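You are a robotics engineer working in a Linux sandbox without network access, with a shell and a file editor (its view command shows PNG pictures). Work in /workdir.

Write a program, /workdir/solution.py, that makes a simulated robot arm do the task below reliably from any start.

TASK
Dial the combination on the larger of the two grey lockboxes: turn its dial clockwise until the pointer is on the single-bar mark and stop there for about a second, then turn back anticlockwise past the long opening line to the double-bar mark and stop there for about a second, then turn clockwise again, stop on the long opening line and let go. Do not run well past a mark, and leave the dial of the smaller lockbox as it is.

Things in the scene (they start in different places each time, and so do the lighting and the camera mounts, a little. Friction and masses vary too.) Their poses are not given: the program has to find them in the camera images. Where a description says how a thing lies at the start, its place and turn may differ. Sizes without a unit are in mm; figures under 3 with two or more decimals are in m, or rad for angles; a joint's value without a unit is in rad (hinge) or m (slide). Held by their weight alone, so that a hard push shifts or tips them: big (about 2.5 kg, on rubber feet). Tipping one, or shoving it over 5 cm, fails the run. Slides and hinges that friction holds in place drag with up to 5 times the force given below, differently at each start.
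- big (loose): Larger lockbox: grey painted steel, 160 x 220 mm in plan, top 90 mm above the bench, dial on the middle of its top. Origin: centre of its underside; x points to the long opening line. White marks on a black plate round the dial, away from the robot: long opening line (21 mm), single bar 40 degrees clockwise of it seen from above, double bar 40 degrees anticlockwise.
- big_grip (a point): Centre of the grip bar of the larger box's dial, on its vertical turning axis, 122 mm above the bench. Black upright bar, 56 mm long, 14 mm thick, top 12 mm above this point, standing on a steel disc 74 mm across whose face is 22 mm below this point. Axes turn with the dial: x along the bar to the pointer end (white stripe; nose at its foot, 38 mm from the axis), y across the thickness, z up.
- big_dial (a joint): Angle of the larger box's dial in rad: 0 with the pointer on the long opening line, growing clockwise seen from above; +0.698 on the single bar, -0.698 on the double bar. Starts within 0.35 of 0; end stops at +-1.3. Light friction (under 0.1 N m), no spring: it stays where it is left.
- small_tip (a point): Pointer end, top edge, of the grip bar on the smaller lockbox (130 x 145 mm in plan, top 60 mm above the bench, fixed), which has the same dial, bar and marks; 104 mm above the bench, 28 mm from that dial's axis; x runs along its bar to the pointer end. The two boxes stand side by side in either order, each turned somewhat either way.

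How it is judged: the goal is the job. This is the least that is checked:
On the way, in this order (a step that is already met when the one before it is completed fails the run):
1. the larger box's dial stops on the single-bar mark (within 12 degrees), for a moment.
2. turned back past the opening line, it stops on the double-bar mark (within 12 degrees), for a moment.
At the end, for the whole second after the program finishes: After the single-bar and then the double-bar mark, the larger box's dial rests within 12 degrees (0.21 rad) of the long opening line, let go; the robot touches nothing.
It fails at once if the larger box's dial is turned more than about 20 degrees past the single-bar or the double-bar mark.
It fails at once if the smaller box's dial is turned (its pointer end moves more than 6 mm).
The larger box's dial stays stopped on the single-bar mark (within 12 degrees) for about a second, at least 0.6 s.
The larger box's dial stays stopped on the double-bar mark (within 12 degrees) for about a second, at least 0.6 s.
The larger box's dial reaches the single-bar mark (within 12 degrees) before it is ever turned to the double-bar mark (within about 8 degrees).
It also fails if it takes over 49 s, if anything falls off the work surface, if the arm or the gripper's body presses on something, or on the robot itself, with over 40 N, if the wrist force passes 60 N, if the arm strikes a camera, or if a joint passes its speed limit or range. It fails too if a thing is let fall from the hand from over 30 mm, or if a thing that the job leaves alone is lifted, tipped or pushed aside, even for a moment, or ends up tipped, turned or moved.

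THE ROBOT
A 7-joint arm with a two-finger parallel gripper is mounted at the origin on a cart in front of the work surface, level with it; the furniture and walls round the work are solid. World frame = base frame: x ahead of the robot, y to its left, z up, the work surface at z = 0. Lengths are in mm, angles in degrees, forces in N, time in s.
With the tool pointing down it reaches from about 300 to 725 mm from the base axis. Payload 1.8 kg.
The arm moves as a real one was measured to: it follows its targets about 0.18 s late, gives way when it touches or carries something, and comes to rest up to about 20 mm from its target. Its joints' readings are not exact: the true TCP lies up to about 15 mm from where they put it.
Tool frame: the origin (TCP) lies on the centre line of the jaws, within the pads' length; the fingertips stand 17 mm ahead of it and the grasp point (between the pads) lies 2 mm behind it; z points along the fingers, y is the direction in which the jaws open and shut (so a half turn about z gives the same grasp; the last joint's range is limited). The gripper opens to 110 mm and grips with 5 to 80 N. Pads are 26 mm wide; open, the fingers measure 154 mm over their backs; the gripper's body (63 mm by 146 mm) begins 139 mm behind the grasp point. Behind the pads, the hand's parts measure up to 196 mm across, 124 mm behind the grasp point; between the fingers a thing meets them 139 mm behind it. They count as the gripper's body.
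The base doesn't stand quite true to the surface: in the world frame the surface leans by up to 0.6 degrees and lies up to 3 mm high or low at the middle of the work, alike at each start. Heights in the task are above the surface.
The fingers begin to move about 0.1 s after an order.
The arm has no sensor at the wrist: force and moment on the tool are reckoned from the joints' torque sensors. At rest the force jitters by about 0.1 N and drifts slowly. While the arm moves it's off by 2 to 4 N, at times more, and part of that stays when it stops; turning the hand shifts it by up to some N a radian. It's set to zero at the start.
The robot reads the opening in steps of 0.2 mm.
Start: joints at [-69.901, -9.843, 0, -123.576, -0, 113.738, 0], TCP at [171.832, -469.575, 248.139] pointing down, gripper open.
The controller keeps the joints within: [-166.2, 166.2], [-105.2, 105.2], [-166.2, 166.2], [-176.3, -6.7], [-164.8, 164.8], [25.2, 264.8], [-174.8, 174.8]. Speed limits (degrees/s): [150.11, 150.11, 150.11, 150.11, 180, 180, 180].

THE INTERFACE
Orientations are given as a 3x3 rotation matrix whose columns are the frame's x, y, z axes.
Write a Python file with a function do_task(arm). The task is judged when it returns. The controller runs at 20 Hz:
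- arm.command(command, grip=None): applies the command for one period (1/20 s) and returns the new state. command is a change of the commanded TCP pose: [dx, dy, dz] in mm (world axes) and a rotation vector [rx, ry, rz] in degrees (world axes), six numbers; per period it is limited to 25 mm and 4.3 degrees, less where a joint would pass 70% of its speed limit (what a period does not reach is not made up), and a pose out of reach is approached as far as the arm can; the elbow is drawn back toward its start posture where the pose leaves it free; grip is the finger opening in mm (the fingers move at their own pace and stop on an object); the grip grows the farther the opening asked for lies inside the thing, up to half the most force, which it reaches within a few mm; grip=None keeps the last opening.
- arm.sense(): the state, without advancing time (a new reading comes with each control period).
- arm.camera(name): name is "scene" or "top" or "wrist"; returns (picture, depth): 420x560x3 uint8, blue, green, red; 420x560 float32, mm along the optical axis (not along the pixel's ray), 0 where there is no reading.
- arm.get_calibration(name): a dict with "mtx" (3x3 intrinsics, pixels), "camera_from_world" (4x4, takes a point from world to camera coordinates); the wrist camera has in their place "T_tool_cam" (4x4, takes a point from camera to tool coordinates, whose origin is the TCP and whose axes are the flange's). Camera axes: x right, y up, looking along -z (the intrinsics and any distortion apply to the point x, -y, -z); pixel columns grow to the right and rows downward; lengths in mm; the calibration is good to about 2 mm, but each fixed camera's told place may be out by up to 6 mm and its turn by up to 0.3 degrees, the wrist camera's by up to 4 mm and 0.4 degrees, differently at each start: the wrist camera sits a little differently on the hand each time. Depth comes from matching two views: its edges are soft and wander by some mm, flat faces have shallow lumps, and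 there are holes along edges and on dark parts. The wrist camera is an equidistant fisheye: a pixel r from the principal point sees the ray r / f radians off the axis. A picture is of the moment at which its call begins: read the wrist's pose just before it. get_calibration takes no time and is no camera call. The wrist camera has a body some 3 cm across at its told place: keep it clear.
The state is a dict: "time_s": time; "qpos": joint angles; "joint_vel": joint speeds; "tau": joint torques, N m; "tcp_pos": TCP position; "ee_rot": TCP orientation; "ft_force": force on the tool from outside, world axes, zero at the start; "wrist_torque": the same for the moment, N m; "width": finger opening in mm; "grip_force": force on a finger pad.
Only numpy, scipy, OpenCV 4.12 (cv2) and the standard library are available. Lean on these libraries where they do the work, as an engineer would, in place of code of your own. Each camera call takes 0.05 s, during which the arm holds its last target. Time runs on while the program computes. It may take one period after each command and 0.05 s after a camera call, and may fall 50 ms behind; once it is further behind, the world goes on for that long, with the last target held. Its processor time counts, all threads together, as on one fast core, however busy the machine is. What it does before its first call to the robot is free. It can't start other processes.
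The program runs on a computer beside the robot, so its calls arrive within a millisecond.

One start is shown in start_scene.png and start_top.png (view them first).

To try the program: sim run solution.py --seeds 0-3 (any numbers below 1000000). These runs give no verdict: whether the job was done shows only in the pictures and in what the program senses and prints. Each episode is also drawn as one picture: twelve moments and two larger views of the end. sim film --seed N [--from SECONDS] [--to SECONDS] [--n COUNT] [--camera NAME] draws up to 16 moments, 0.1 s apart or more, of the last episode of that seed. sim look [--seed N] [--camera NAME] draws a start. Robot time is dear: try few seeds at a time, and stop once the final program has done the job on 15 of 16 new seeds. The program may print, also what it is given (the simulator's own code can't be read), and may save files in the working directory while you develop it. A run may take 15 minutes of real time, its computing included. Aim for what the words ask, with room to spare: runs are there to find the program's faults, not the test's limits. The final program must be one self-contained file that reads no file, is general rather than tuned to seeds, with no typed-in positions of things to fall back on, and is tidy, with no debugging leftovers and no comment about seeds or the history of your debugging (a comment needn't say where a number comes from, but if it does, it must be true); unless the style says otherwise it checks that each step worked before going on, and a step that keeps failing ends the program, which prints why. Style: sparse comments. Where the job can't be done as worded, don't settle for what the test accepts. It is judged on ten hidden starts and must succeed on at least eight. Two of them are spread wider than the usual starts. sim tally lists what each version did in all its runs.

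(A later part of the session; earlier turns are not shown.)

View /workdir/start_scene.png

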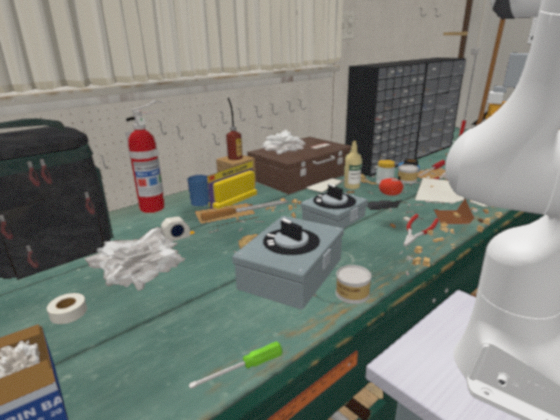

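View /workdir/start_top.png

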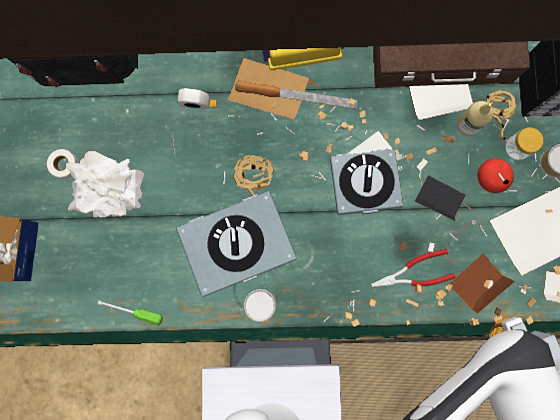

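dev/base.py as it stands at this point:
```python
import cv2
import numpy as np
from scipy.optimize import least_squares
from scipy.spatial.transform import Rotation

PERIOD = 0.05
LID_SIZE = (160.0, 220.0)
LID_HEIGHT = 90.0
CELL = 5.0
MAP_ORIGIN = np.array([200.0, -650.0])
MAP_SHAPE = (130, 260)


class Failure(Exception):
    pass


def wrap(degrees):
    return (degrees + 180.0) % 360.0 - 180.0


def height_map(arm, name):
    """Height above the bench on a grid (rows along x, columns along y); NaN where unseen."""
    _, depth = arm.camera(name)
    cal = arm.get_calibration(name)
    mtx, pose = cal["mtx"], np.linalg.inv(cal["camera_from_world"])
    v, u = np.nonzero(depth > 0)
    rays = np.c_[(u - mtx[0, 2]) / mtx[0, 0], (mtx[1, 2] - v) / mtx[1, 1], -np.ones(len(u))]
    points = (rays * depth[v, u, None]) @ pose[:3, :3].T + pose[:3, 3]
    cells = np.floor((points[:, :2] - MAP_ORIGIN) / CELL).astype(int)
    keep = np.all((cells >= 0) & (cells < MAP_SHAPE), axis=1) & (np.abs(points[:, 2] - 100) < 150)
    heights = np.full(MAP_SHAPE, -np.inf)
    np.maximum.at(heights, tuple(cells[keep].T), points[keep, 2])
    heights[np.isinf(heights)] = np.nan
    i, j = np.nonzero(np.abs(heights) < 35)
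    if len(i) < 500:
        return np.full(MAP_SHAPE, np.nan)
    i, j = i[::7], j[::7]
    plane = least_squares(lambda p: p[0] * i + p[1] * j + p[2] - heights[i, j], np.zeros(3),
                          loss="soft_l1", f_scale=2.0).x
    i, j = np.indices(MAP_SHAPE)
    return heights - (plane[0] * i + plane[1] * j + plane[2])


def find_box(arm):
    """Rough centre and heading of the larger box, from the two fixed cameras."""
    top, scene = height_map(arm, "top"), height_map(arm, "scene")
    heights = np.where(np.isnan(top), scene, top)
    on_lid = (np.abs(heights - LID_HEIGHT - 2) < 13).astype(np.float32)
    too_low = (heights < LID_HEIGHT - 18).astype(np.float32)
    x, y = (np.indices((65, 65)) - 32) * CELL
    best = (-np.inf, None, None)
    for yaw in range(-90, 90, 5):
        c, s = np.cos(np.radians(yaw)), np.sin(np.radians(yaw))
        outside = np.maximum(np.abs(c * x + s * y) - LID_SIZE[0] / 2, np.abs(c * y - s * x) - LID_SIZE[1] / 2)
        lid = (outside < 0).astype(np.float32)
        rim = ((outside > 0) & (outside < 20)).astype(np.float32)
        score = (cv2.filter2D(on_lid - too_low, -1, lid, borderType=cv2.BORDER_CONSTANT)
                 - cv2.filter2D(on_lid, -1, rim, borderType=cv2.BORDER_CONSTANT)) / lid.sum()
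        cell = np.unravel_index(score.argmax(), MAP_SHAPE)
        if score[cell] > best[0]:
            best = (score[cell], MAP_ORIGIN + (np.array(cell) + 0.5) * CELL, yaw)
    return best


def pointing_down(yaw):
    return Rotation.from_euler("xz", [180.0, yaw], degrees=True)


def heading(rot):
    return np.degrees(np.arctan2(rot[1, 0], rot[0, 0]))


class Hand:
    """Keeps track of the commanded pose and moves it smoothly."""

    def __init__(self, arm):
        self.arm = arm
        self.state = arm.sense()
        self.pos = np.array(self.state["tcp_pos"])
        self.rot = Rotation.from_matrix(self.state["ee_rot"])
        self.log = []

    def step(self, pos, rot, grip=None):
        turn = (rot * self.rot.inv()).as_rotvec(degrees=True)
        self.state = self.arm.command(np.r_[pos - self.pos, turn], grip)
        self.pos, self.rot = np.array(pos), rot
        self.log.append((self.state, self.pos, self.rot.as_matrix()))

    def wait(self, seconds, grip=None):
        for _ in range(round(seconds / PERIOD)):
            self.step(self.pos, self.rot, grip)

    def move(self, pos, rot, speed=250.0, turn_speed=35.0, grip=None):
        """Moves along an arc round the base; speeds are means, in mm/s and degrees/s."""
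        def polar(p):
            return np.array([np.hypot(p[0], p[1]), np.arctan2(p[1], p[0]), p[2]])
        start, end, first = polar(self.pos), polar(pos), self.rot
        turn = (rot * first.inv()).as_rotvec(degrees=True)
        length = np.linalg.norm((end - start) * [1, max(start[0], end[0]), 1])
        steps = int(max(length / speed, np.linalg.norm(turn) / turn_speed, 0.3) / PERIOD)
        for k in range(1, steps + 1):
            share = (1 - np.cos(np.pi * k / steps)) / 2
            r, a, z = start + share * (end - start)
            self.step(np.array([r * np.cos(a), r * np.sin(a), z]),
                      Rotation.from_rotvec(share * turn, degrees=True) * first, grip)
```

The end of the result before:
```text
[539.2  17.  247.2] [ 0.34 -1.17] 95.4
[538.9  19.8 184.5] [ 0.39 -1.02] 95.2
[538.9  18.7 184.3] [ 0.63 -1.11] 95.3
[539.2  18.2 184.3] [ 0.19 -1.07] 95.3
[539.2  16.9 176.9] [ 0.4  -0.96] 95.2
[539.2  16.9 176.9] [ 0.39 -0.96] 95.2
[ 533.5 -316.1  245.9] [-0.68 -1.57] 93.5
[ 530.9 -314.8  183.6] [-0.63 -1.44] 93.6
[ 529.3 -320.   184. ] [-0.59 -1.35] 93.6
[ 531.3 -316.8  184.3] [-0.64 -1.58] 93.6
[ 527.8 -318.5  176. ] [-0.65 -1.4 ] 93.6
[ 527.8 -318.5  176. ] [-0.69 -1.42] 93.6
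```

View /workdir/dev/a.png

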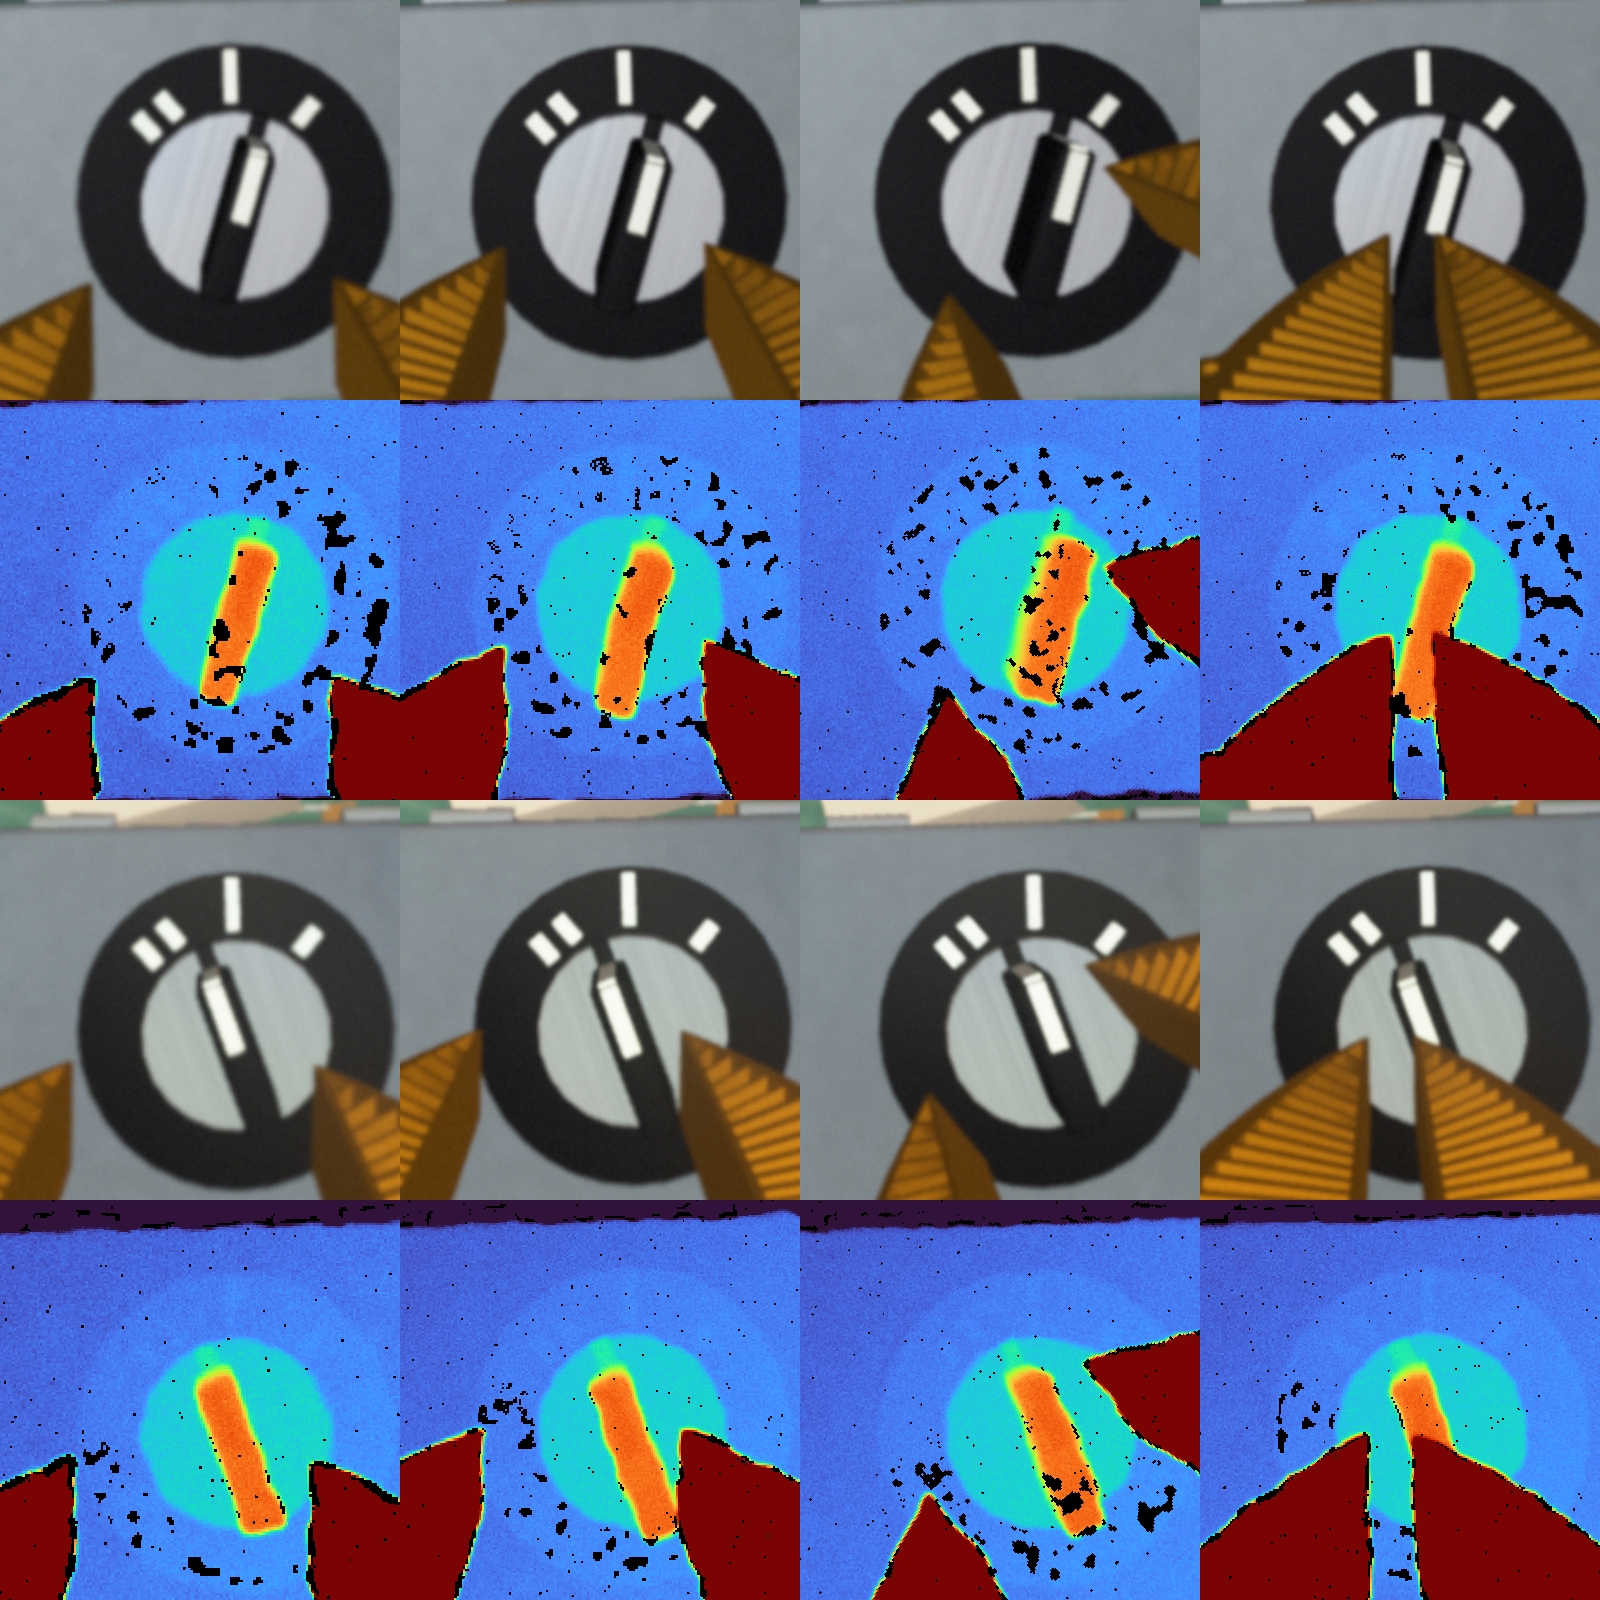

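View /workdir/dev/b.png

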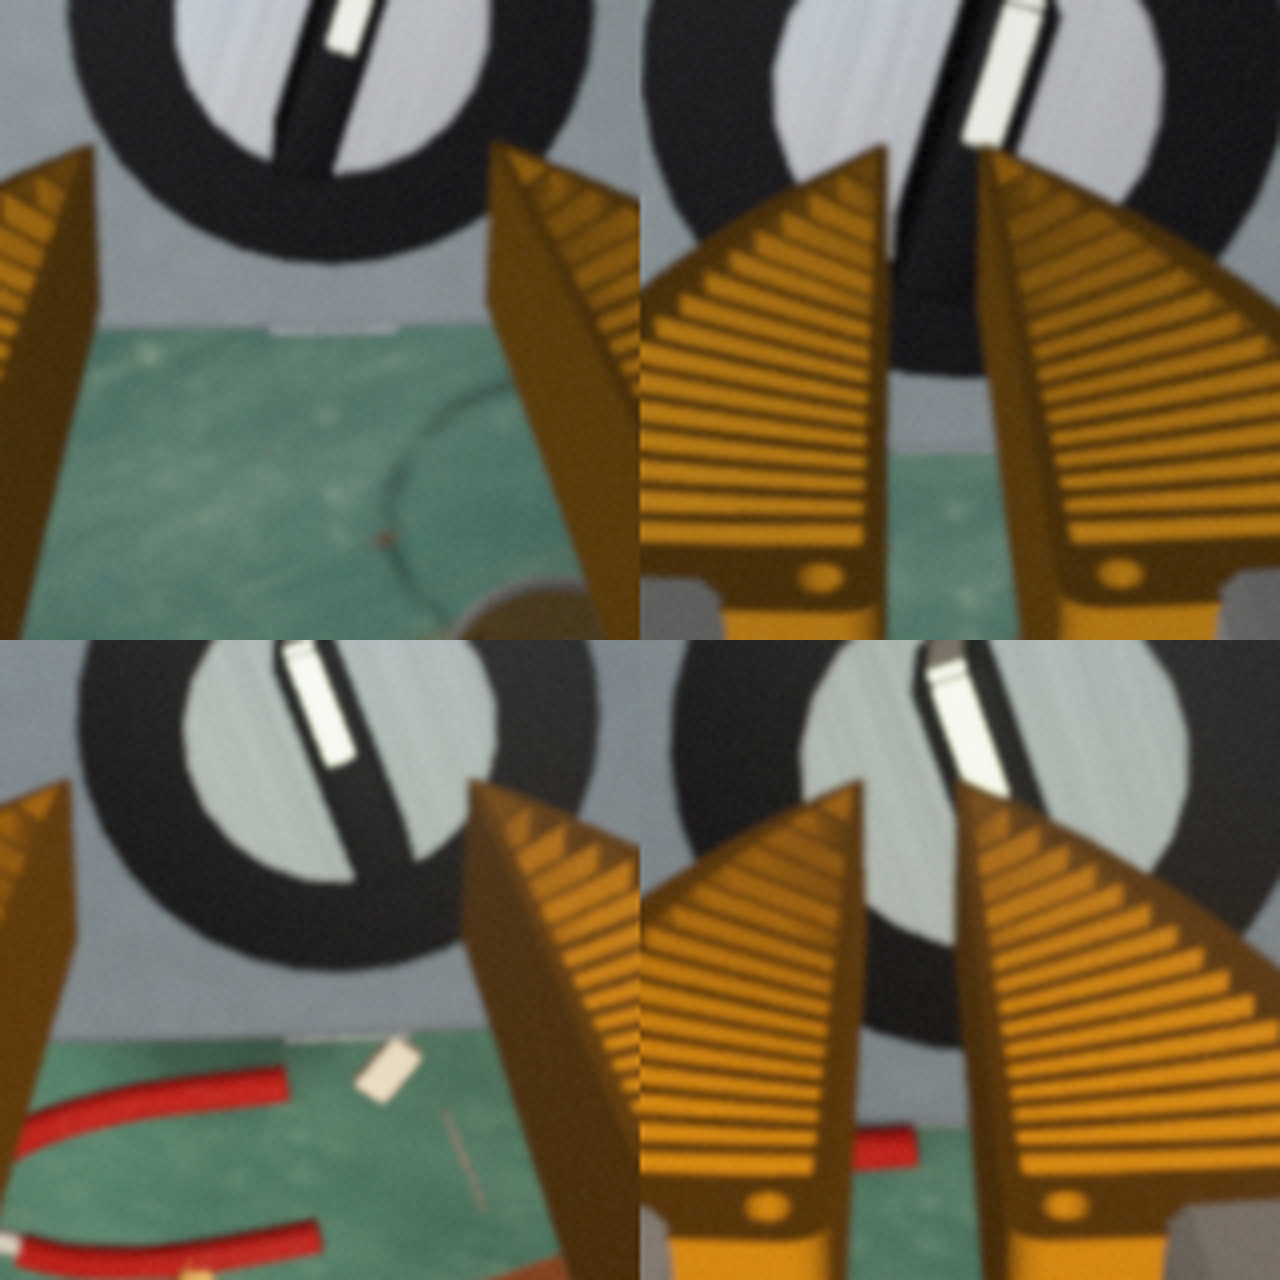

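```bash
cd /workdir; cat > dev/l.py <<'E'
import pickle,glob,numpy as np
from scipy.spatial.transform import Rotation as R
np.set_printoptions(suppress=True,linewidth=200,precision=2)
f=sorted(glob.glob('dev/w_*.pkl'))[0]
out,cal,log,c,yaw=pickle.load(open(f,'rb'))
for s,p,r in log[44::3]:
    print('%.2f'%s['time_s'],p.round(1),(s['tcp_pos']-p).round(1),R.from_matrix(s['ee_rot']@r.T).as_rotvec(degrees=True),s['qpos'].round(1),s['ft_force'].round(1),s['wrist_torque'][2].round(2),s['width'])
E
python3 dev/l.py
```

```text
2.75 [539.2 -27.9 249.7] [-10.7 -41.7  -2.9] [-0.65 -0.3  -1.94] [ -32.3   -4.9   24.4 -117.9    1.6  113.8   21.4] [-6.1 -1.2 -0.9] 0.17 60.040000000000006
2.90 [541.5  -3.  249.9] [ -7.3 -31.6  -2.7] [-0.53 -0.42 -1.24] [ -29.1   -4.6   25.  -117.5    1.6  113.8   22.8] [-5.6 -1.3 -0.5] 0.16 60.040000000000006
3.05 [542.3  12.3 250. ] [ -5.3 -20.3  -2.6] [-0.41 -0.5  -0.47] [ -26.4   -4.3   25.1 -117.2    1.6  113.8   23.9] [-5.1 -1.  -1.1] 0.16 60.040000000000006
3.20 [542.5  17.5 250. ] [-4.2 -7.5 -2.5] [-0.31 -0.54  0.38] [ -24.5   -4.1   25.1 -116.9    1.6  113.8   24.6] [-6.5 -1.9 -0.8] 0.18 60.040000000000006
3.35 [542.5  17.5 250. ] [-3.9  1.  -2.6] [-0.22 -0.55  0.95] [ -23.1   -4.    24.6 -116.8    1.6  113.8   24.9] [-6.9 -1.6 -0.2] 0.21 60.040000000000006
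3.50 [542.5  17.5 250. ] [-3.7  0.9 -2.6] [-0.11 -0.55  0.92] [ -21.9   -3.9   23.4 -116.8    1.6  113.8   24.9] [-7.5 -1.3  0. ] 0.26 60.040000000000006
3.65 [542.5  17.5 250. ] [-3.4 -0.8 -2.7] [ 0.   -0.54  0.71] [ -20.8   -3.8   22.  -116.8    1.6  113.8   24.9] [-7.5 -1.  -0.5] 0.28 60.040000000000006
3.80 [542.5  17.5 250. ] [-3.3 -0.9 -2.8] [ 0.1  -0.52  0.69] [ -19.7   -3.8   20.9 -116.8    1.6  113.8   24.9] [-7.5 -1.  -0.5] 0.28 60.040000000000006
4.00 [542.5  17.5 244.3] [-3.4 -0.   2.9] [ 0.19 -0.52  0.77] [ -18.2   -3.7   19.5 -116.8    1.6  113.8   24.9] [-7.7 -1.  -0.3] 0.28 60.040000000000006
4.15 [542.5  17.5 195.7] [-3.7  0.6 49.2] [ 0.31 -0.32  0.82] [ -17.4   -3.5   18.8 -116.8    1.6  113.8   24.9] [-7.4 -0.6  2.7] 0.29 60.040000000000006
4.30 [542.5  17.5 190. ] [-1.6  0.7 30. ] [ 0.42 -0.28  0.78] [ -16.5   -2.    18.  -118.9    1.2  117.3   25.2] [-5.8 -1.1 -0.2] 0.22 60.040000000000006
4.45 [542.5  17.5 190. ] [-3.9  1.5  1.2] [0.73 0.8  0.86] [ -15.5    0.1   17.1 -120.6    0.8  119.9   25.4] [-6.5 -1.1 -2.2] 0.25 60.040000000000006
4.60 [542.5  17.5 190. ] [-4.1  1.8 -6.1] [0.89 1.22 0.87] [ -14.6    0.9   16.2 -120.7    0.8  120.4   25.4] [-6.5 -1.3  0.4] 0.25 60.040000000000006
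4.75 [542.5  17.5 190. ] [-3.6  2.  -5.6] [0.86 1.12 0.89] [ -13.7    0.9   15.4 -120.7    0.8  120.4   25.4] [-7.  -1.4  0.9] 0.26 60.040000000000006
4.90 [542.5  17.5 190. ] [-3.6  2.3 -5.5] [0.85 1.1  0.91] [ -12.9    0.9   14.6 -120.7    0.8  120.4   25.4] [-7.1 -1.4  0.6] 0.27 60.040000000000006
5.10 [542.5  17.5 190. ] [-3.6  2.3 -5.6] [0.85 1.09 2.63] [ -12.     0.9   13.7 -120.7    0.8  120.4   25.5] [-7.2 -1.5  0.5] 0.28 60.040000000000006
5.25 [542.5  17.5 190. ] [-3.6  2.2 -5.6] [0.88 1.06 6.15] [ -11.4    0.9   13.1 -120.7    0.8  120.4   27.1] [-7.2 -1.9  0.7] 0.26 60.040000000000006
5.40 [542.5  17.5 190. ] [-3.6  2.1 -5.6] [0.86 1.05 9.28] [ -10.8    0.9   12.5 -120.7    0.7  120.4   31.4] [-6.3 -0.6  0.2] 0.23 60.040000000000006
5.55 [542.5  17.5 190. ] [-3.6  2.2 -5.6] [ 0.79  1.04 11.05] [ -10.1    0.9   11.9 -120.7    0.6  120.4   38.2] [-5.1 -0.3  0.4] 0.17 60.040000000000006
5.70 [542.5  17.5 190. ] [-3.6  2.2 -5.7] [ 0.69  1.05 11.02] [  -9.5    0.9   11.3 -120.7    0.5  120.4   46.3] [-4.1 -0.6 -0.4] 0.09 60.040000000000006
5.85 [542.5  17.5 190. ] [-3.6  2.2 -5.7] [0.59 1.07 9.17] [  -8.9    0.9   10.8 -120.7    0.4  120.4   54.3] [-2.8  1.  -0.3] 0.1 60.040000000000006
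6.00 [542.5  17.5 190. ] [-3.6  2.1 -5.7] [0.51 1.08 5.82] [  -8.4    0.9   10.2 -120.7    0.4  120.4   60.6] [-1.6  0.8  0.1] 0.05 60.040000000000006
6.15 [542.5  17.5 190. ] [-3.6  1.9 -5.7] [0.46 1.1  2.39] [  -7.9    0.9    9.7 -120.7    0.4  120.4   64.3] [-1.3  1.2 -0.5] 0.06 60.040000000000006
6.30 [542.5  17.5 190. ] [-3.6  1.6 -5.7] [0.45 1.11 1.28] [  -7.4    0.9    9.2 -120.7    0.4  120.4   65.3] [-1.1  1.  -0.8] 0.06 60.040000000000006
6.45 [542.5  17.5 190. ] [-3.6  1.3 -5.7] [0.44 1.11 1.01] [  -7.     0.9    8.8 -120.7    0.4  120.4   65.6] [-0.9  1.2 -0.6] 0.05 60.040000000000006
6.60 [542.5  17.5 190. ] [-3.6  1.2 -5.7] [0.43 1.11 0.94] [  -6.5    0.9    8.3 -120.7    0.4  120.4   65.6] [-0.9  1.1 -0.5] 0.06 60.040000000000006
6.75 [542.5  17.5 190. ] [-3.6  1.2 -5.7] [0.42 1.11 0.93] [  -6.1    0.9    7.9 -120.7    0.4  120.4   65.7] [-0.9  1.3 -0.5] 0.06 60.040000000000006
6.95 [542.5  17.5 190. ] [-3.6  1.2 -5.7] [0.41 1.11 0.06] [  -5.7    0.9    7.5 -120.7    0.4  120.4   65.7] [-1.   1.3 -0.5] 0.07 60.040000000000006
7.10 [542.5  17.5 190. ] [-3.6  1.5 -5.8] [ 0.33  1.12 -2.44] [  -5.3    0.9    7.2 -120.7    0.3  120.4   65.7] [-1.1  1.2 -0.6] 0.07 60.040000000000006
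7.25 [542.5  17.5 190. ] [-3.6  2.1 -5.8] [ 0.15  1.12 -5.34] [  -4.9    0.9    6.9 -120.7    0.2  120.4   64.6] [-0.9  1.1 -1.3] 0.05 60.040000000000006
7.40 [542.5  17.5 190. ] [-3.7  2.6 -5.8] [ 0.11  1.12 -7.4 ] [  -4.5    0.9    6.6 -120.7    0.1  120.4   61.1] [-1.5  0.2 -0.5] 0.02 60.040000000000006
7.55 [542.5  17.5 190. ] [-3.7  2.1 -5.8] [ 0.09  1.12 -9.03] [  -4.2    0.9    6.2 -120.7    0.1  120.4   55.9] [-1.7  1.  -0.5] 0.07 60.040000000000006
7.70 [542.5  17.5 190. ] [-3.6  1.6 -5.8] [  0.08   1.13 -10.26] [  -4.     0.9    5.9 -120.7    0.1  120.4   49.5] [-2.7  1.3 -0.8] 0.12 60.040000000000006
7.85 [542.5  17.5 190. ] [-3.6  1.3 -5.8] [  0.07   1.12 -11.08] [  -3.7    0.9    5.6 -120.7    0.1  120.4   42.1] [-3.7  0.6 -0. ] 0.14 60.040000000000006
8.00 [542.5  17.5 190. ] [-3.6  1.1 -5.8] [  0.06   1.12 -11.45] [  -3.4    0.9    5.3 -120.7    0.1  120.4   34.1] [-5.8 -0.2  0.1] 0.21 60.040000000000006
8.15 [542.5  17.5 190. ] [-3.5  0.9 -5.8] [  0.06   1.1  -11.36] [  -3.2    0.9    5.  -120.7    0.1  120.5   25.8] [-6.6 -0.5  0.1] 0.26 60.040000000000006
8.30 [542.5  17.5 190. ] [-3.4  0.7 -5.7] [  0.06   1.08 -10.81] [  -2.9    0.9    4.8 -120.7    0.1  120.5   17.6] [-8.2 -1.6  0.6] 0.35 60.040000000000006
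8.45 [542.5  17.5 190. ] [-3.3  0.5 -5.7] [ 0.07  1.07 -9.84] [  -2.7    0.9    4.5 -120.7    0.1  120.5    9.8] [-9.1 -2.2  0.6] 0.4 60.040000000000006
8.60 [542.5  17.5 190. ] [-3.3  0.4 -5.7] [ 0.08  1.07 -8.48] [  -2.5    0.9    4.3 -120.7    0.1  120.5    2.9] [-8.9 -3.4 -0.5] 0.43 60.040000000000006
8.75 [542.5  17.5 190. ] [-3.3  0.3 -5.7] [ 0.09  1.07 -6.79] [  -2.3    0.9    4.1 -120.7    0.1  120.5   -3. ] [-9.3 -3.4 -0.4] 0.47 60.040000000000006
8.90 [542.5  17.5 190. ] [-3.3  0.3 -5.7] [ 0.11  1.07 -4.86] [  -2.1    0.9    3.9 -120.7    0.1  120.5   -7.5] [-9.9 -4.1 -0.5] 0.52 60.040000000000006
9.05 [542.5  17.5 190. ] [-3.3  0.4 -5.7] [ 0.12  1.06 -2.74] [  -1.9    0.9    3.7 -120.7    0.1  120.5  -10.5] [-10.8  -5.4  -0.4] 0.58 60.040000000000006
9.20 [542.5  17.5 190. ] [-3.3  0.5 -5.7] [ 0.13  1.06 -1.39] [  -1.8    0.9    3.6 -120.7    0.1  120.5  -11.9] [-10.6  -5.6   0. ] 0.57 60.040000000000006
9.35 [542.5  17.5 190. ] [-3.3  0.6 -5.7] [ 0.13  1.06 -1.04] [  -1.6    0.9    3.4 -120.7    0.1  120.5  -12.2] [-10.5  -5.6   0.2] 0.56 60.040000000000006
9.50 [542.5  17.5 190. ] [-3.3  0.7 -5.8] [ 0.13  1.07 -0.95] [  -1.4    0.9    3.3 -120.7    0.1  120.5  -12.3] [-10.6  -5.6  -0. ] 0.57 60.040000000000006
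9.65 [542.5  17.5 190. ] [-3.3  0.7 -5.7] [ 0.13  1.06 -0.93] [  -1.3    0.9    3.2 -120.7    0.1  120.5  -12.3] [-10.6  -5.8   0.1] 0.58 60.040000000000006
9.85 [542.5  17.5 189.9] [-3.3  0.7 -5.7] [ 0.13  1.06 -0.73] [  -1.1    0.9    3.  -120.7    0.1  120.5  -12.3] [-10.5  -5.8   0.1] 0.57 60.040000000000006
10.00 [542.5  17.5 188.8] [-3.3  0.5 -4.5] [0.16 1.06 2.23] [  -1.     0.9    2.9 -120.7    0.1  120.5  -12.3] [-10.6  -5.8   0.1] 0.58 60.040000000000006
10.15 [542.5  17.5 186.6] [-3.2 -0.7 -2.3] [0.2  1.05 7.  ] [  -1.     0.9    2.7 -120.7    0.1  120.5  -11.2] [-9.7 -4.6  0.4] 0.52 60.040000000000006
10.30 [542.5  17.5 183.6] [-2.8 -1.5  0.8] [ 0.22  0.98 10.08] [  -1.     0.9    2.6 -120.7    0.1  120.6   -6.4] [-9.4 -4.8 -0. ] 0.48 60.040000000000006
10.45 [542.5  17.5 180.4] [-2.3 -0.9  4. ] [ 0.22  0.86 11.33] [  -0.8    0.9    2.5 -120.7    0.1  120.7    0.9] [-9.4 -2.6 -0.4] 0.46 60.040000000000006
10.60 [542.5  17.5 177.6] [-2.2 -0.2  5.5] [ 0.21  0.76 10.68] [  -0.7    0.9    2.4 -120.9    0.1  121.     9.1] [-8.5 -2.6  0.5] 0.38 60.040000000000006
10.75 [542.5  17.5 175.7] [-2.8  0.2  5. ] [0.19 0.74 8.27] [  -0.5    0.9    2.3 -121.3    0.1  121.4   16.6] [-8.1 -1.9  1.1] 0.32 60.040000000000006
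10.90 [542.5  17.5 175. ] [-3.3  0.2  3.4] [0.17 0.77 4.54] [  -0.4    1.     2.2 -121.5    0.1  121.7   22.2] [-7.1 -0.9  1. ] 0.28 60.040000000000006
11.05 [542.5  17.5 175. ] [-3.4 -0.   2.1] [0.15 0.8  1.9 ] [  -0.3    1.     2.1 -121.6    0.1  121.9   24.8] [-6.5 -0.8  0.2] 0.25 60.040000000000006
11.20 [542.5  17.5 175. ] [-3.4 -0.4  1.9] [0.15 0.81 1.21] [  -0.3    1.1    2.  -121.6    0.1  121.9   25.5] [-7.  -0.8 -0.2] 0.27 60.040000000000006
11.35 [542.5  17.5 175. ] [-3.3 -0.6  1.9] [0.14 0.81 1.04] [  -0.2    1.1    1.9 -121.6    0.1  121.9   25.6] [-7.4 -0.8 -0.4] 0.28 60.040000000000006
11.50 [542.5  17.5 175. ] [-3.3 -0.6  1.9] [0.14 0.81 1.  ] [  -0.1    1.1    1.9 -121.6    0.1  121.9   25.6] [-7.4 -0.8 -0.5] 0.28 60.040000000000006
11.70 [542.5  17.5 175. ] [-3.3 -0.5  1.9] [0.14 0.8  0.99] [  -0.1    1.1    1.8 -121.6    0.1  121.9   25.7] [-7.3 -0.8 -0.4] 0.28 60.040000000000006
11.85 [542.5  17.5 175. ] [-3.3 -0.5  1.9] [0.14 0.81 0.99] [  -0.     1.1    1.7 -121.6    0.1  121.9   25.7] [-7.3 -0.8 -0.4] 0.28 34.01
12.00 [542.5  17.5 175. ] [-3.3 -0.6  1.9] [0.14 0.81 0.99] [   0.     1.1    1.7 -121.6    0.1  121.9   25.7] [-7.2 -0.8 -0.4] 0.27 14.820000000000002
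12.15 [542.5  17.5 175. ] [-3.3 -0.6  1.9] [0.14 0.81 0.99] [   0.1    1.1    1.6 -121.6    0.1  121.9   25.7] [-7.2 -0.8 -0.4] 0.28 14.06
12.30 [542.5  17.5 175. ] [-3.3 -0.6  1.9] [0.14 0.81 0.99] [   0.2    1.1    1.6 -121.6    0.1  121.9   25.7] [-7.3 -0.8 -0.5] 0.28 14.06
12.45 [542.5  17.5 175. ] [-3.3 -0.6  1.9] [0.14 0.81 0.99] [   0.2    1.1    1.5 -121.6    0.1  121.9   25.7] [-7.3 -0.8 -0.4] 0.27 14.06
12.60 [542.5  17.5 175. ] [-3.3 -0.6  1.9] [0.14 0.81 0.99] [   0.3    1.1    1.5 -121.6    0.1  121.9   25.7] [-7.1 -0.8 -0.4] 0.28 14.06
12.75 [542.5  17.5 175. ] [-3.3 -0.6  1.9] [0.14 0.81 0.99] [   0.3    1.1    1.4 -121.6    0.1  121.9   25.7] [-7.2 -0.8 -0.4] 0.28 14.06
```

```bash
cd /workdir; cat > solution.py <<'E'
"""Dials the combination on the larger lockbox.

The fixed cameras find the box; the wrist camera measures the dial and checks every stop.
Lengths are in mm and angles in degrees. Dial readings grow clockwise from the opening line.
"""
from dataclasses import dataclass

import cv2
import numpy as np
from scipy.optimize import least_squares, minimize
from scipy.spatial.transform import Rotation

PERIOD = 0.05

LID_SIZE = (160.0, 220.0)
LID_HEIGHT = 90.0
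PLATE_RADIUS = 62.0
PLATE_ABOVE_LID = 1.5
BAR_TOP_ABOVE_LID = 44.0
BAR_THICKNESS = 14.0
SINGLE_BAR, DOUBLE_BAR, OPENING_LINE = 40.0, -40.0, 0.0

FINGERTIP = 17.0
PAD_WIDTH = 26.0
LOOK_OPENING = 60.0
GRASP_OPENING = 44.0

# Heights of the TCP above the lid.
TRAVEL_HEIGHT = 160.0
LOOK_HEIGHT = 115.0
HOVER_HEIGHT = 78.0
GRASP_HEIGHT = 37.0

DWELL = 1.0
DIAL_TOLERANCE = 3.0
CONTACT_FORCE = 12.0
TRIES = 3

CELL = 5.0
MAP_ORIGIN = np.array([200.0, -650.0])
MAP_SHAPE = (130, 260)


class Failure(Exception):
    pass


def wrap(angle):
    return (angle + 180.0) % 360.0 - 180.0


def about_z(angle):
    return Rotation.from_euler("z", angle, degrees=True)


def pointing_down(yaw):
    return Rotation.from_euler("xz", [180.0, yaw], degrees=True)


def turned(x, y, angle):
    c, s = np.cos(np.radians(angle)), np.sin(np.radians(angle))
    return c * x - s * y, s * x + c * y


def fit_plane(x, y, z, scale):
    """Robust fit of z = a x + b y + c; returns (a, b, c)."""
    design = np.c_[x, y, np.ones(len(z))]
    return least_squares(lambda p: design @ p - z, [0.0, 0.0, np.median(z)], lambda p: design,
                         loss="cauchy", f_scale=scale).x


def correlation(samples, pattern):
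    """Normalised correlation of each row of samples with the pattern."""
    samples = samples - samples.mean(axis=-1, keepdims=True)
    pattern = pattern - pattern.mean()
    return samples @ pattern / (np.linalg.norm(samples, axis=-1) * np.linalg.norm(pattern) + 1e-6)


def height_map(arm, name):
    """Height above the bench on a grid (rows along x, columns along y); NaN where unseen."""
    _, depth = arm.camera(name)
    calibration = arm.get_calibration(name)
    mtx, pose = calibration["mtx"], np.linalg.inv(calibration["camera_from_world"])
    v, u = np.nonzero(depth > 0)
    rays = np.c_[(u - mtx[0, 2]) / mtx[0, 0], (mtx[1, 2] - v) / mtx[1, 1], -np.ones(len(u))]
    points = (rays * depth[v, u, None]) @ pose[:3, :3].T + pose[:3, 3]
    cells = np.floor((points[:, :2] - MAP_ORIGIN) / CELL).astype(int)
    keep = np.all((cells >= 0) & (cells < MAP_SHAPE), axis=1) & (np.abs(points[:, 2] - 100) < 150)
    heights = np.full(MAP_SHAPE, -np.inf)
    np.maximum.at(heights, tuple(cells[keep].T), points[keep, 2])
    heights[np.isinf(heights)] = np.nan
    i, j = np.nonzero(np.abs(heights) < 35)
    if len(i) < 500:
        return np.full(MAP_SHAPE, np.nan)
    a, b, c = fit_plane(i[::7], j[::7], heights[i[::7], j[::7]], 3.0)
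    i, j = np.indices(MAP_SHAPE)
    return heights - (a * i + b * j + c)


def find_box(arm):
    """Rough lid centre and heading of the larger box, from the two fixed cameras."""
    top, scene = height_map(arm, "top"), height_map(arm, "scene")
    heights = np.where(np.isnan(top), scene, top)
    on_lid = (np.abs(heights - LID_HEIGHT) < 14).astype(np.float32)
    too_low = (heights < LID_HEIGHT - 18).astype(np.float32)
    x, y = (np.indices((65, 65)) - 32) * CELL
    candidates = []
    for yaw in range(-90, 90, 5):
        along, across = turned(x, y, -yaw)
        outside = np.maximum(np.abs(along) - LID_SIZE[0] / 2, np.abs(across) - LID_SIZE[1] / 2)
        lid = (outside < 0).astype(np.float32)
        rim = ((outside > 0) & (outside < 20)).astype(np.float32)
        score = (cv2.filter2D(on_lid - too_low, -1, lid, borderType=cv2.BORDER_CONSTANT)
                 - cv2.filter2D(on_lid, -1, rim, borderType=cv2.BORDER_CONSTANT)) / lid.sum()
        candidates.append((score.max(), score.argmax(), yaw))
    score, index, yaw = max(candidates)
    if score < 0.3:
        raise Failure("the fixed cameras do not show the larger box")
    centre = MAP_ORIGIN + (np.array(np.unravel_index(index, MAP_SHAPE)) + 0.5) * CELL
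    return np.r_[centre, LID_HEIGHT], yaw


class WristView:
    """One wrist picture, with the pose it was taken from."""

    def __init__(self, arm, mount):
        state = arm.sense()
        self.picture, self.depth = arm.camera("wrist")
        self.mtx = arm.get_calibration("wrist")["mtx"]
        self.mount = mount
        self.opening = state["width"]
        self.rot = state["ee_rot"] @ mount[:3, :3]
        self.pos = state["ee_rot"] @ mount[:3, 3] + state["tcp_pos"]
        # The darkest channel keeps the white marks bright and the orange fingers dark.
        self.white = self.picture.min(axis=2).astype(np.float32)

    def rays(self, u, v):
        """Fisheye rays in camera axes, scaled to unit depth."""
        x, y = (u - self.mtx[0, 2]) / self.mtx[0, 0], (self.mtx[1, 2] - v) / self.mtx[1, 1]
        angle = np.hypot(x, y) + 1e-9
        stretch = np.tan(angle) / angle
        return np.c_[x * stretch, y * stretch, -np.ones(len(x))]

    def cloud(self, stride=3):
        v, u = (stride * index for index in np.nonzero(self.depth[::stride, ::stride] > 0))
        return (self.rays(u, v) * self.depth[v, u, None]) @ self.rot.T + self.pos

    def sample(self, origin, axes, x, y):
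        """Brightness at the points (x, y), two 2-D arrays, of a plane in the world."""
        points = origin - self.pos + x[..., None] * axes[:, 0] + y[..., None] * axes[:, 1]
        cx, cy, cz = np.moveaxis(points @ self.rot, -1, 0)
        radius = np.hypot(cx, cy) + 1e-9
        scale = np.arctan2(radius, -cz) / radius
        u = self.mtx[0, 2] + self.mtx[0, 0] * scale * cx
        v = self.mtx[1, 2] - self.mtx[1, 1] * scale * cy
        return cv2.remap(self.white, u.astype(np.float32), v.astype(np.float32), cv2.INTER_LINEAR)


def mount_from_fingertips(view):
    """The camera mount, shifted so that the fingertips appear where they really are."""
    blue, _, red = cv2.split(view.picture.astype(np.float32))
    orange = ((red - blue > 25) & (red > 1.6 * blue)).astype(np.uint8)
    v, u = np.nonzero(cv2.morphologyEx(orange, cv2.MORPH_OPEN, np.ones((2, 2), np.uint8)) & orange)
    rays, eye = view.rays(u, v) @ view.mount[:3, :3].T, view.mount[:3, 3]
    x, y, _ = (eye + rays * ((FINGERTIP - eye[2]) / rays[:, 2:])).T
    errors = []
    for side in (-1, 1):
        ahead, outward = x - PAD_WIDTH / 2, side * y - view.opening / 2
        near = (np.abs(ahead) < 12) & (np.abs(outward) < 12)
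        if near.sum() < 30:
            raise Failure("the wrist camera does not show the fingertips")
        errors.append([ahead[near].max(), side * np.percentile(outward[near], 1)])
    if np.abs(np.subtract(*errors)).max() > 4:
        raise Failure("the two fingertips disagree about the wrist camera's place")
    mount = view.mount.copy()
    mount[:2, 3] -= np.mean(errors, axis=0)
    return mount


@dataclass
class Dial:
    centre: np.ndarray  # where the axis meets the lid
    frame: Rotation  # x toward the opening line, z up the axis
    reading: float

    def tool_pose(self, height, reading):
        return (self.centre + self.frame.apply([0.0, 0.0, height]),
                self.frame * pointing_down(-reading))


def fit_lid(cloud, guess):
    """The lid's plane round the guessed centre, as a point and axes."""
    x, y, z = (cloud - guess).T
    radius = np.hypot(x, y)
    near = (radius > PLATE_RADIUS + 4) & (radius < 95) & (np.abs(z) < 25)
    if near.sum() < 150:
        raise Failure("the wrist camera does not show the larger box's lid")
    a, b, c = fit_plane(x[near], y[near], z[near], 1.0)
    tilt = np.degrees(np.arctan([b, -a]))
    if np.hypot(*tilt) > 6:
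        raise Failure("the lid does not look level")
    return guess + [0.0, 0.0, c], Rotation.from_euler("xy", tilt, degrees=True)


def find_plate(view, origin, axes):
    """Centre of the black plate in the given plane."""
    x, y = np.indices((241, 241)) - 120.0
    radius = np.hypot(*(np.indices((145, 145)) - 72.0))
    pattern = ((radius < 36) | (radius > PLATE_RADIUS)).astype(np.float32)
    match = cv2.matchTemplate(view.sample(origin, axes, x, y), pattern, cv2.TM_CCOEFF_NORMED)
    rough = np.array(np.unravel_index(match.argmax(), match.shape)) - 48.0

    angles, radii = np.arange(0.0, 360.0, 3.0), PLATE_RADIUS + np.arange(-7.0, 7.0, 0.25)
    x, y = turned(radii, 0.0, angles[:, None])
    profiles = cv2.GaussianBlur(view.sample(origin, axes, x + rough[0], y + rough[1]), (9, 1), 2.0)
    rise = np.gradient(profiles, axis=1)
    clear = rise.max(axis=1) > 0.5 * np.percentile(rise.max(axis=1), 75)
    x, y = turned(radii[rise.argmax(axis=1)][clear], 0.0, angles[clear])
    fit = least_squares(lambda p: np.hypot(x - p[0], y - p[1]) - p[2], [0.0, 0.0, PLATE_RADIUS],
                        loss="cauchy", f_scale=0.5)
    if np.sum(np.abs(fit.fun) < 1.0) < 40 or abs(fit.x[2] - PLATE_RADIUS) > 4:
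        raise Failure("the wrist camera does not show the dial's plate")
    return origin + axes[:, :2] @ (rough + fit.x[:2])


def find_opening_line(view, origin, axes):
    """Direction of the opening line, from the pattern of all the marks."""
    radii, bearings = np.meshgrid(np.arange(43.0, 60.0, 2.0), np.arange(-60.0, 60.5, 1.0))
    x, y = turned(radii.ravel(), 0.0, bearings.ravel())
    pattern = np.zeros(len(x))
    for reading, offset, reach in ((OPENING_LINE, 0, 61), (SINGLE_BAR, 0, 53),
                                   (DOUBLE_BAR, -6, 53), (DOUBLE_BAR, 6, 53)):
        along, across = turned(x, y, reading)
        pattern += (along < reach) * np.clip(3.5 - np.abs(across - offset), 0, 1)

    def score(angles):
        return correlation(view.sample(origin, axes, *turned(x, y, angles[:, None])), pattern)

    coarse = np.arange(-180.0, 180.0, 3.0)
    fine = coarse[score(coarse).argmax()] + np.arange(-3.0, 3.0, 0.2)
    scores = score(fine)
    if scores.max() < 0.5:
        raise Failure("the wrist camera does not show the marks")
    return fine[scores.argmax()]


def find_pointer(view, origin, axes):
    """Direction of the white stripe on top of the bar."""
    x, y = (grid.ravel() for grid in np.meshgrid(np.arange(5.0, 25.5, 1.0), np.arange(-6.0, 6.1, 0.5)))
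    pattern = np.clip((4.5 - np.abs(y)) / 2, 0, 1)

    def score(angles, twist=0.0):
        skewed = y + (x - x.mean()) * np.radians(twist)
        return correlation(view.sample(origin, axes, *turned(x, skewed, angles[:, None])), pattern)

    angles = np.arange(-90.0, 90.0, 2.0)
    start = np.array([angles[score(angles).argmax()], 0.0])
    fit = minimize(lambda p: -score(p[:1], p[1])[0], start, method="Nelder-Mead",
                   options={"initial_simplex": start + [[0, 0], [2, 0], [0, 2]], "xatol": 0.1, "fatol": 1e-3})
    if -fit.fun < 0.6 or abs(fit.x[1]) > 12:
        raise Failure("the wrist camera does not show the pointer")
    return fit.x.sum()


def measure_dial(view, guess):
    cloud, centre = view.cloud(), guess
    for _ in range(2):
        centre, frame = fit_lid(cloud, centre)
        axes = frame.as_matrix()
        plate = find_plate(view, centre + PLATE_ABOVE_LID * axes[:, 2], axes)
        previous, centre = centre, plate - PLATE_ABOVE_LID * axes[:, 2]
        if np.linalg.norm(centre - previous) < 5:
            break
    frame = frame * about_z(find_opening_line(view, plate, axes))
    pointer = find_pointer(view, centre + BAR_TOP_ABOVE_LID * axes[:, 2], frame.as_matrix())
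    return Dial(centre, frame, -pointer)
E
cat > dev/t.py <<'E'
import pickle,glob,sys,time
sys.path.insert(0,'.')
import solution as S
from solution import *
np.set_printoptions(suppress=True,linewidth=200,precision=2)
class A:
    def __init__(s,st,im,cal): s.st,s.im,s.cal=st,im,cal
    def sense(s): return s.st
    def camera(s,n): return s.im
    def get_calibration(s,n): return s.cal
def tr(frame,event,arg):
    n=frame.f_code.co_name
    if n not in('find_pointer','find_plate','find_opening_line','mount_from_fingertips'): return None
    def loc(fr,e,a):
        if e=='return':
            L=fr.f_locals
            if n=='find_pointer': print('ptr',L['fit'].x,round(L['fit'].fun,2),end=' ')
            if n=='find_plate': print('R %.1f n%d'%(L['fit'].x[2],(abs(L['fit'].fun)<1).sum()),end=' ')
            if n=='find_opening_line': print('mk %.2f'%L['scores'].max(),end=' ')
            if n=='mount_from_fingertips': print('tips',np.ravel(L['errors']))
        return loc
    return loc
if __name__=='__main__':
  sys.settrace(tr)
  for f in sorted(glob.glob('dev/w_*.pkl')):
    out,cal,log,c,yaw=pickle.load(open(f,'rb'))
    for s,im in out[:5]: m=mount_from_fingertips(WristView(A(s,im,cal),cal['T_tool_cam']))
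    for s,im in out:
        t=time.process_time();d=measure_dial(WristView(A(s,im,cal),m),np.r_[c,90])
        print('|',d.centre,d.frame.as_euler('xyz',degrees=True),round(d.reading,1),round(time.process_time()-t,3))
  sys.settrace(None)
  for f in sorted(glob.glob('dev/probe_*.pkl')):
    d=pickle.load(open(f,'rb'))
    for blank in (0,1):
      class B:
        def camera(s,n): return (d[n][0],d[n][1]*(0 if blank and n=='top' else 1))
        def get_calibration(s,n): return d[n+'_cal']
      try: print(find_box(B()))
      except Failure as e: print(e)
E
python3 dev/t.py
```

```text
tips [-4.75  0.1  -3.5   1.46]
tips [-4.11  0.73 -4.78  2.3 ]
tips [-4.11  0.72 -3.5   1.52]
tips [-4.11  1.16 -4.78  2.27]
tips [-4.11  0.77 -4.78  2.36]
R 62.8 n114 R 62.8 n114 mk 0.93 ptr [-17.77   0.45] -0.99 | [541.2    5.02  95.53] [ -0.86  -0.82 -23.2 ] 17.3 0.102
R 62.8 n102 R 62.8 n102 mk 0.93 ptr [-17.88   0.57] -0.99 | [541.72   7.2   95.2 ] [ -0.73  -0.79 -23.  ] 17.3 0.092
R 62.8 n103 R 62.8 n104 mk 0.94 ptr [-17.51  -0.03] -0.99 | [541.32   5.83  95.32] [ -0.76  -1.02 -22.8 ] 17.5 0.097
R 62.8 n98 R 62.9 n98 mk 0.94 ptr [-18.24   1.17] -0.96 | [541.28   8.63  95.31] [ -0.85  -0.63 -23.  ] 17.1 0.094
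R 62.8 n98 R 62.8 n98 mk 0.93 ptr [-18.02   0.48] -0.99 | [541.73   7.63  95.18] [ -0.71  -0.76 -22.8 ] 17.5 0.091
R 62.8 n90 R 62.8 n90 mk 0.93 ptr [-17.93   0.3 ] -0.99 | [541.77   7.65  95.27] [ -0.69  -0.77 -22.8 ] 17.6 0.092
tips [-3.5  -2.97 -4.12 -1.41]
tips [-3.49 -2.32 -4.12 -1.  ]
tips [-2.86 -2.32 -2.84 -2.22]
tips [-3.49 -2.32 -4.12 -1.  ]
tips [-2.86 -2.32 -4.12 -1.  ]
R 63.0 n107 R 63.1 n107 mk 0.94 ptr [19.18 -0.41] -0.99 | [ 529.88 -335.21   93.98] [-1.13  1.03 21.4 ] -18.8 0.098
R 63.0 n98 R 63.1 n98 mk 0.93 ptr [19.46 -0.48] -0.99 | [ 531.58 -333.18   93.85] [-1.03  1.04 21.6 ] -19.0 0.093
R 63.0 n101 R 63.1 n101 mk 0.94 ptr [19.98 -1.27] -0.98 | [ 532.12 -333.91   93.83] [-0.96  0.96 21.8 ] -18.7 0.093
R 63.0 n93 R 63.1 n93 mk 0.94 ptr [18.61  0.65] -0.99 | [ 530.39 -332.9    94.01] [-1.14  1.05 21.4 ] -19.3 0.092
R 63.0 n97 R 63.1 n97 mk 0.94 ptr [19.17 -0.31] -0.99 | [ 531.65 -332.64   93.87] [-1.04  1.   21.6 ] -18.9 0.102
R 63.0 n87 R 63.1 n87 mk 0.94 ptr [18.82  2.13] -0.9 | [ 531.67 -332.64   93.91] [-1.02  1.05 21.6 ] -20.9 0.112
(array([ 532.5, -317.5,   90. ]), 20)
(array([ 532.5, -317.5,   90. ]), 20)
(array([457.5, 202.5,  90. ]), 0)
(array([442.5, 207.5,  90. ]), 0)
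(array([ 477.5, -332.5,   90. ]), 0)
(array([ 472.5, -317.5,   90. ]), 0)
(array([542.5,  17.5,  90. ]), -25)
(array([527.5,  22.5,  90. ]), -25)
```

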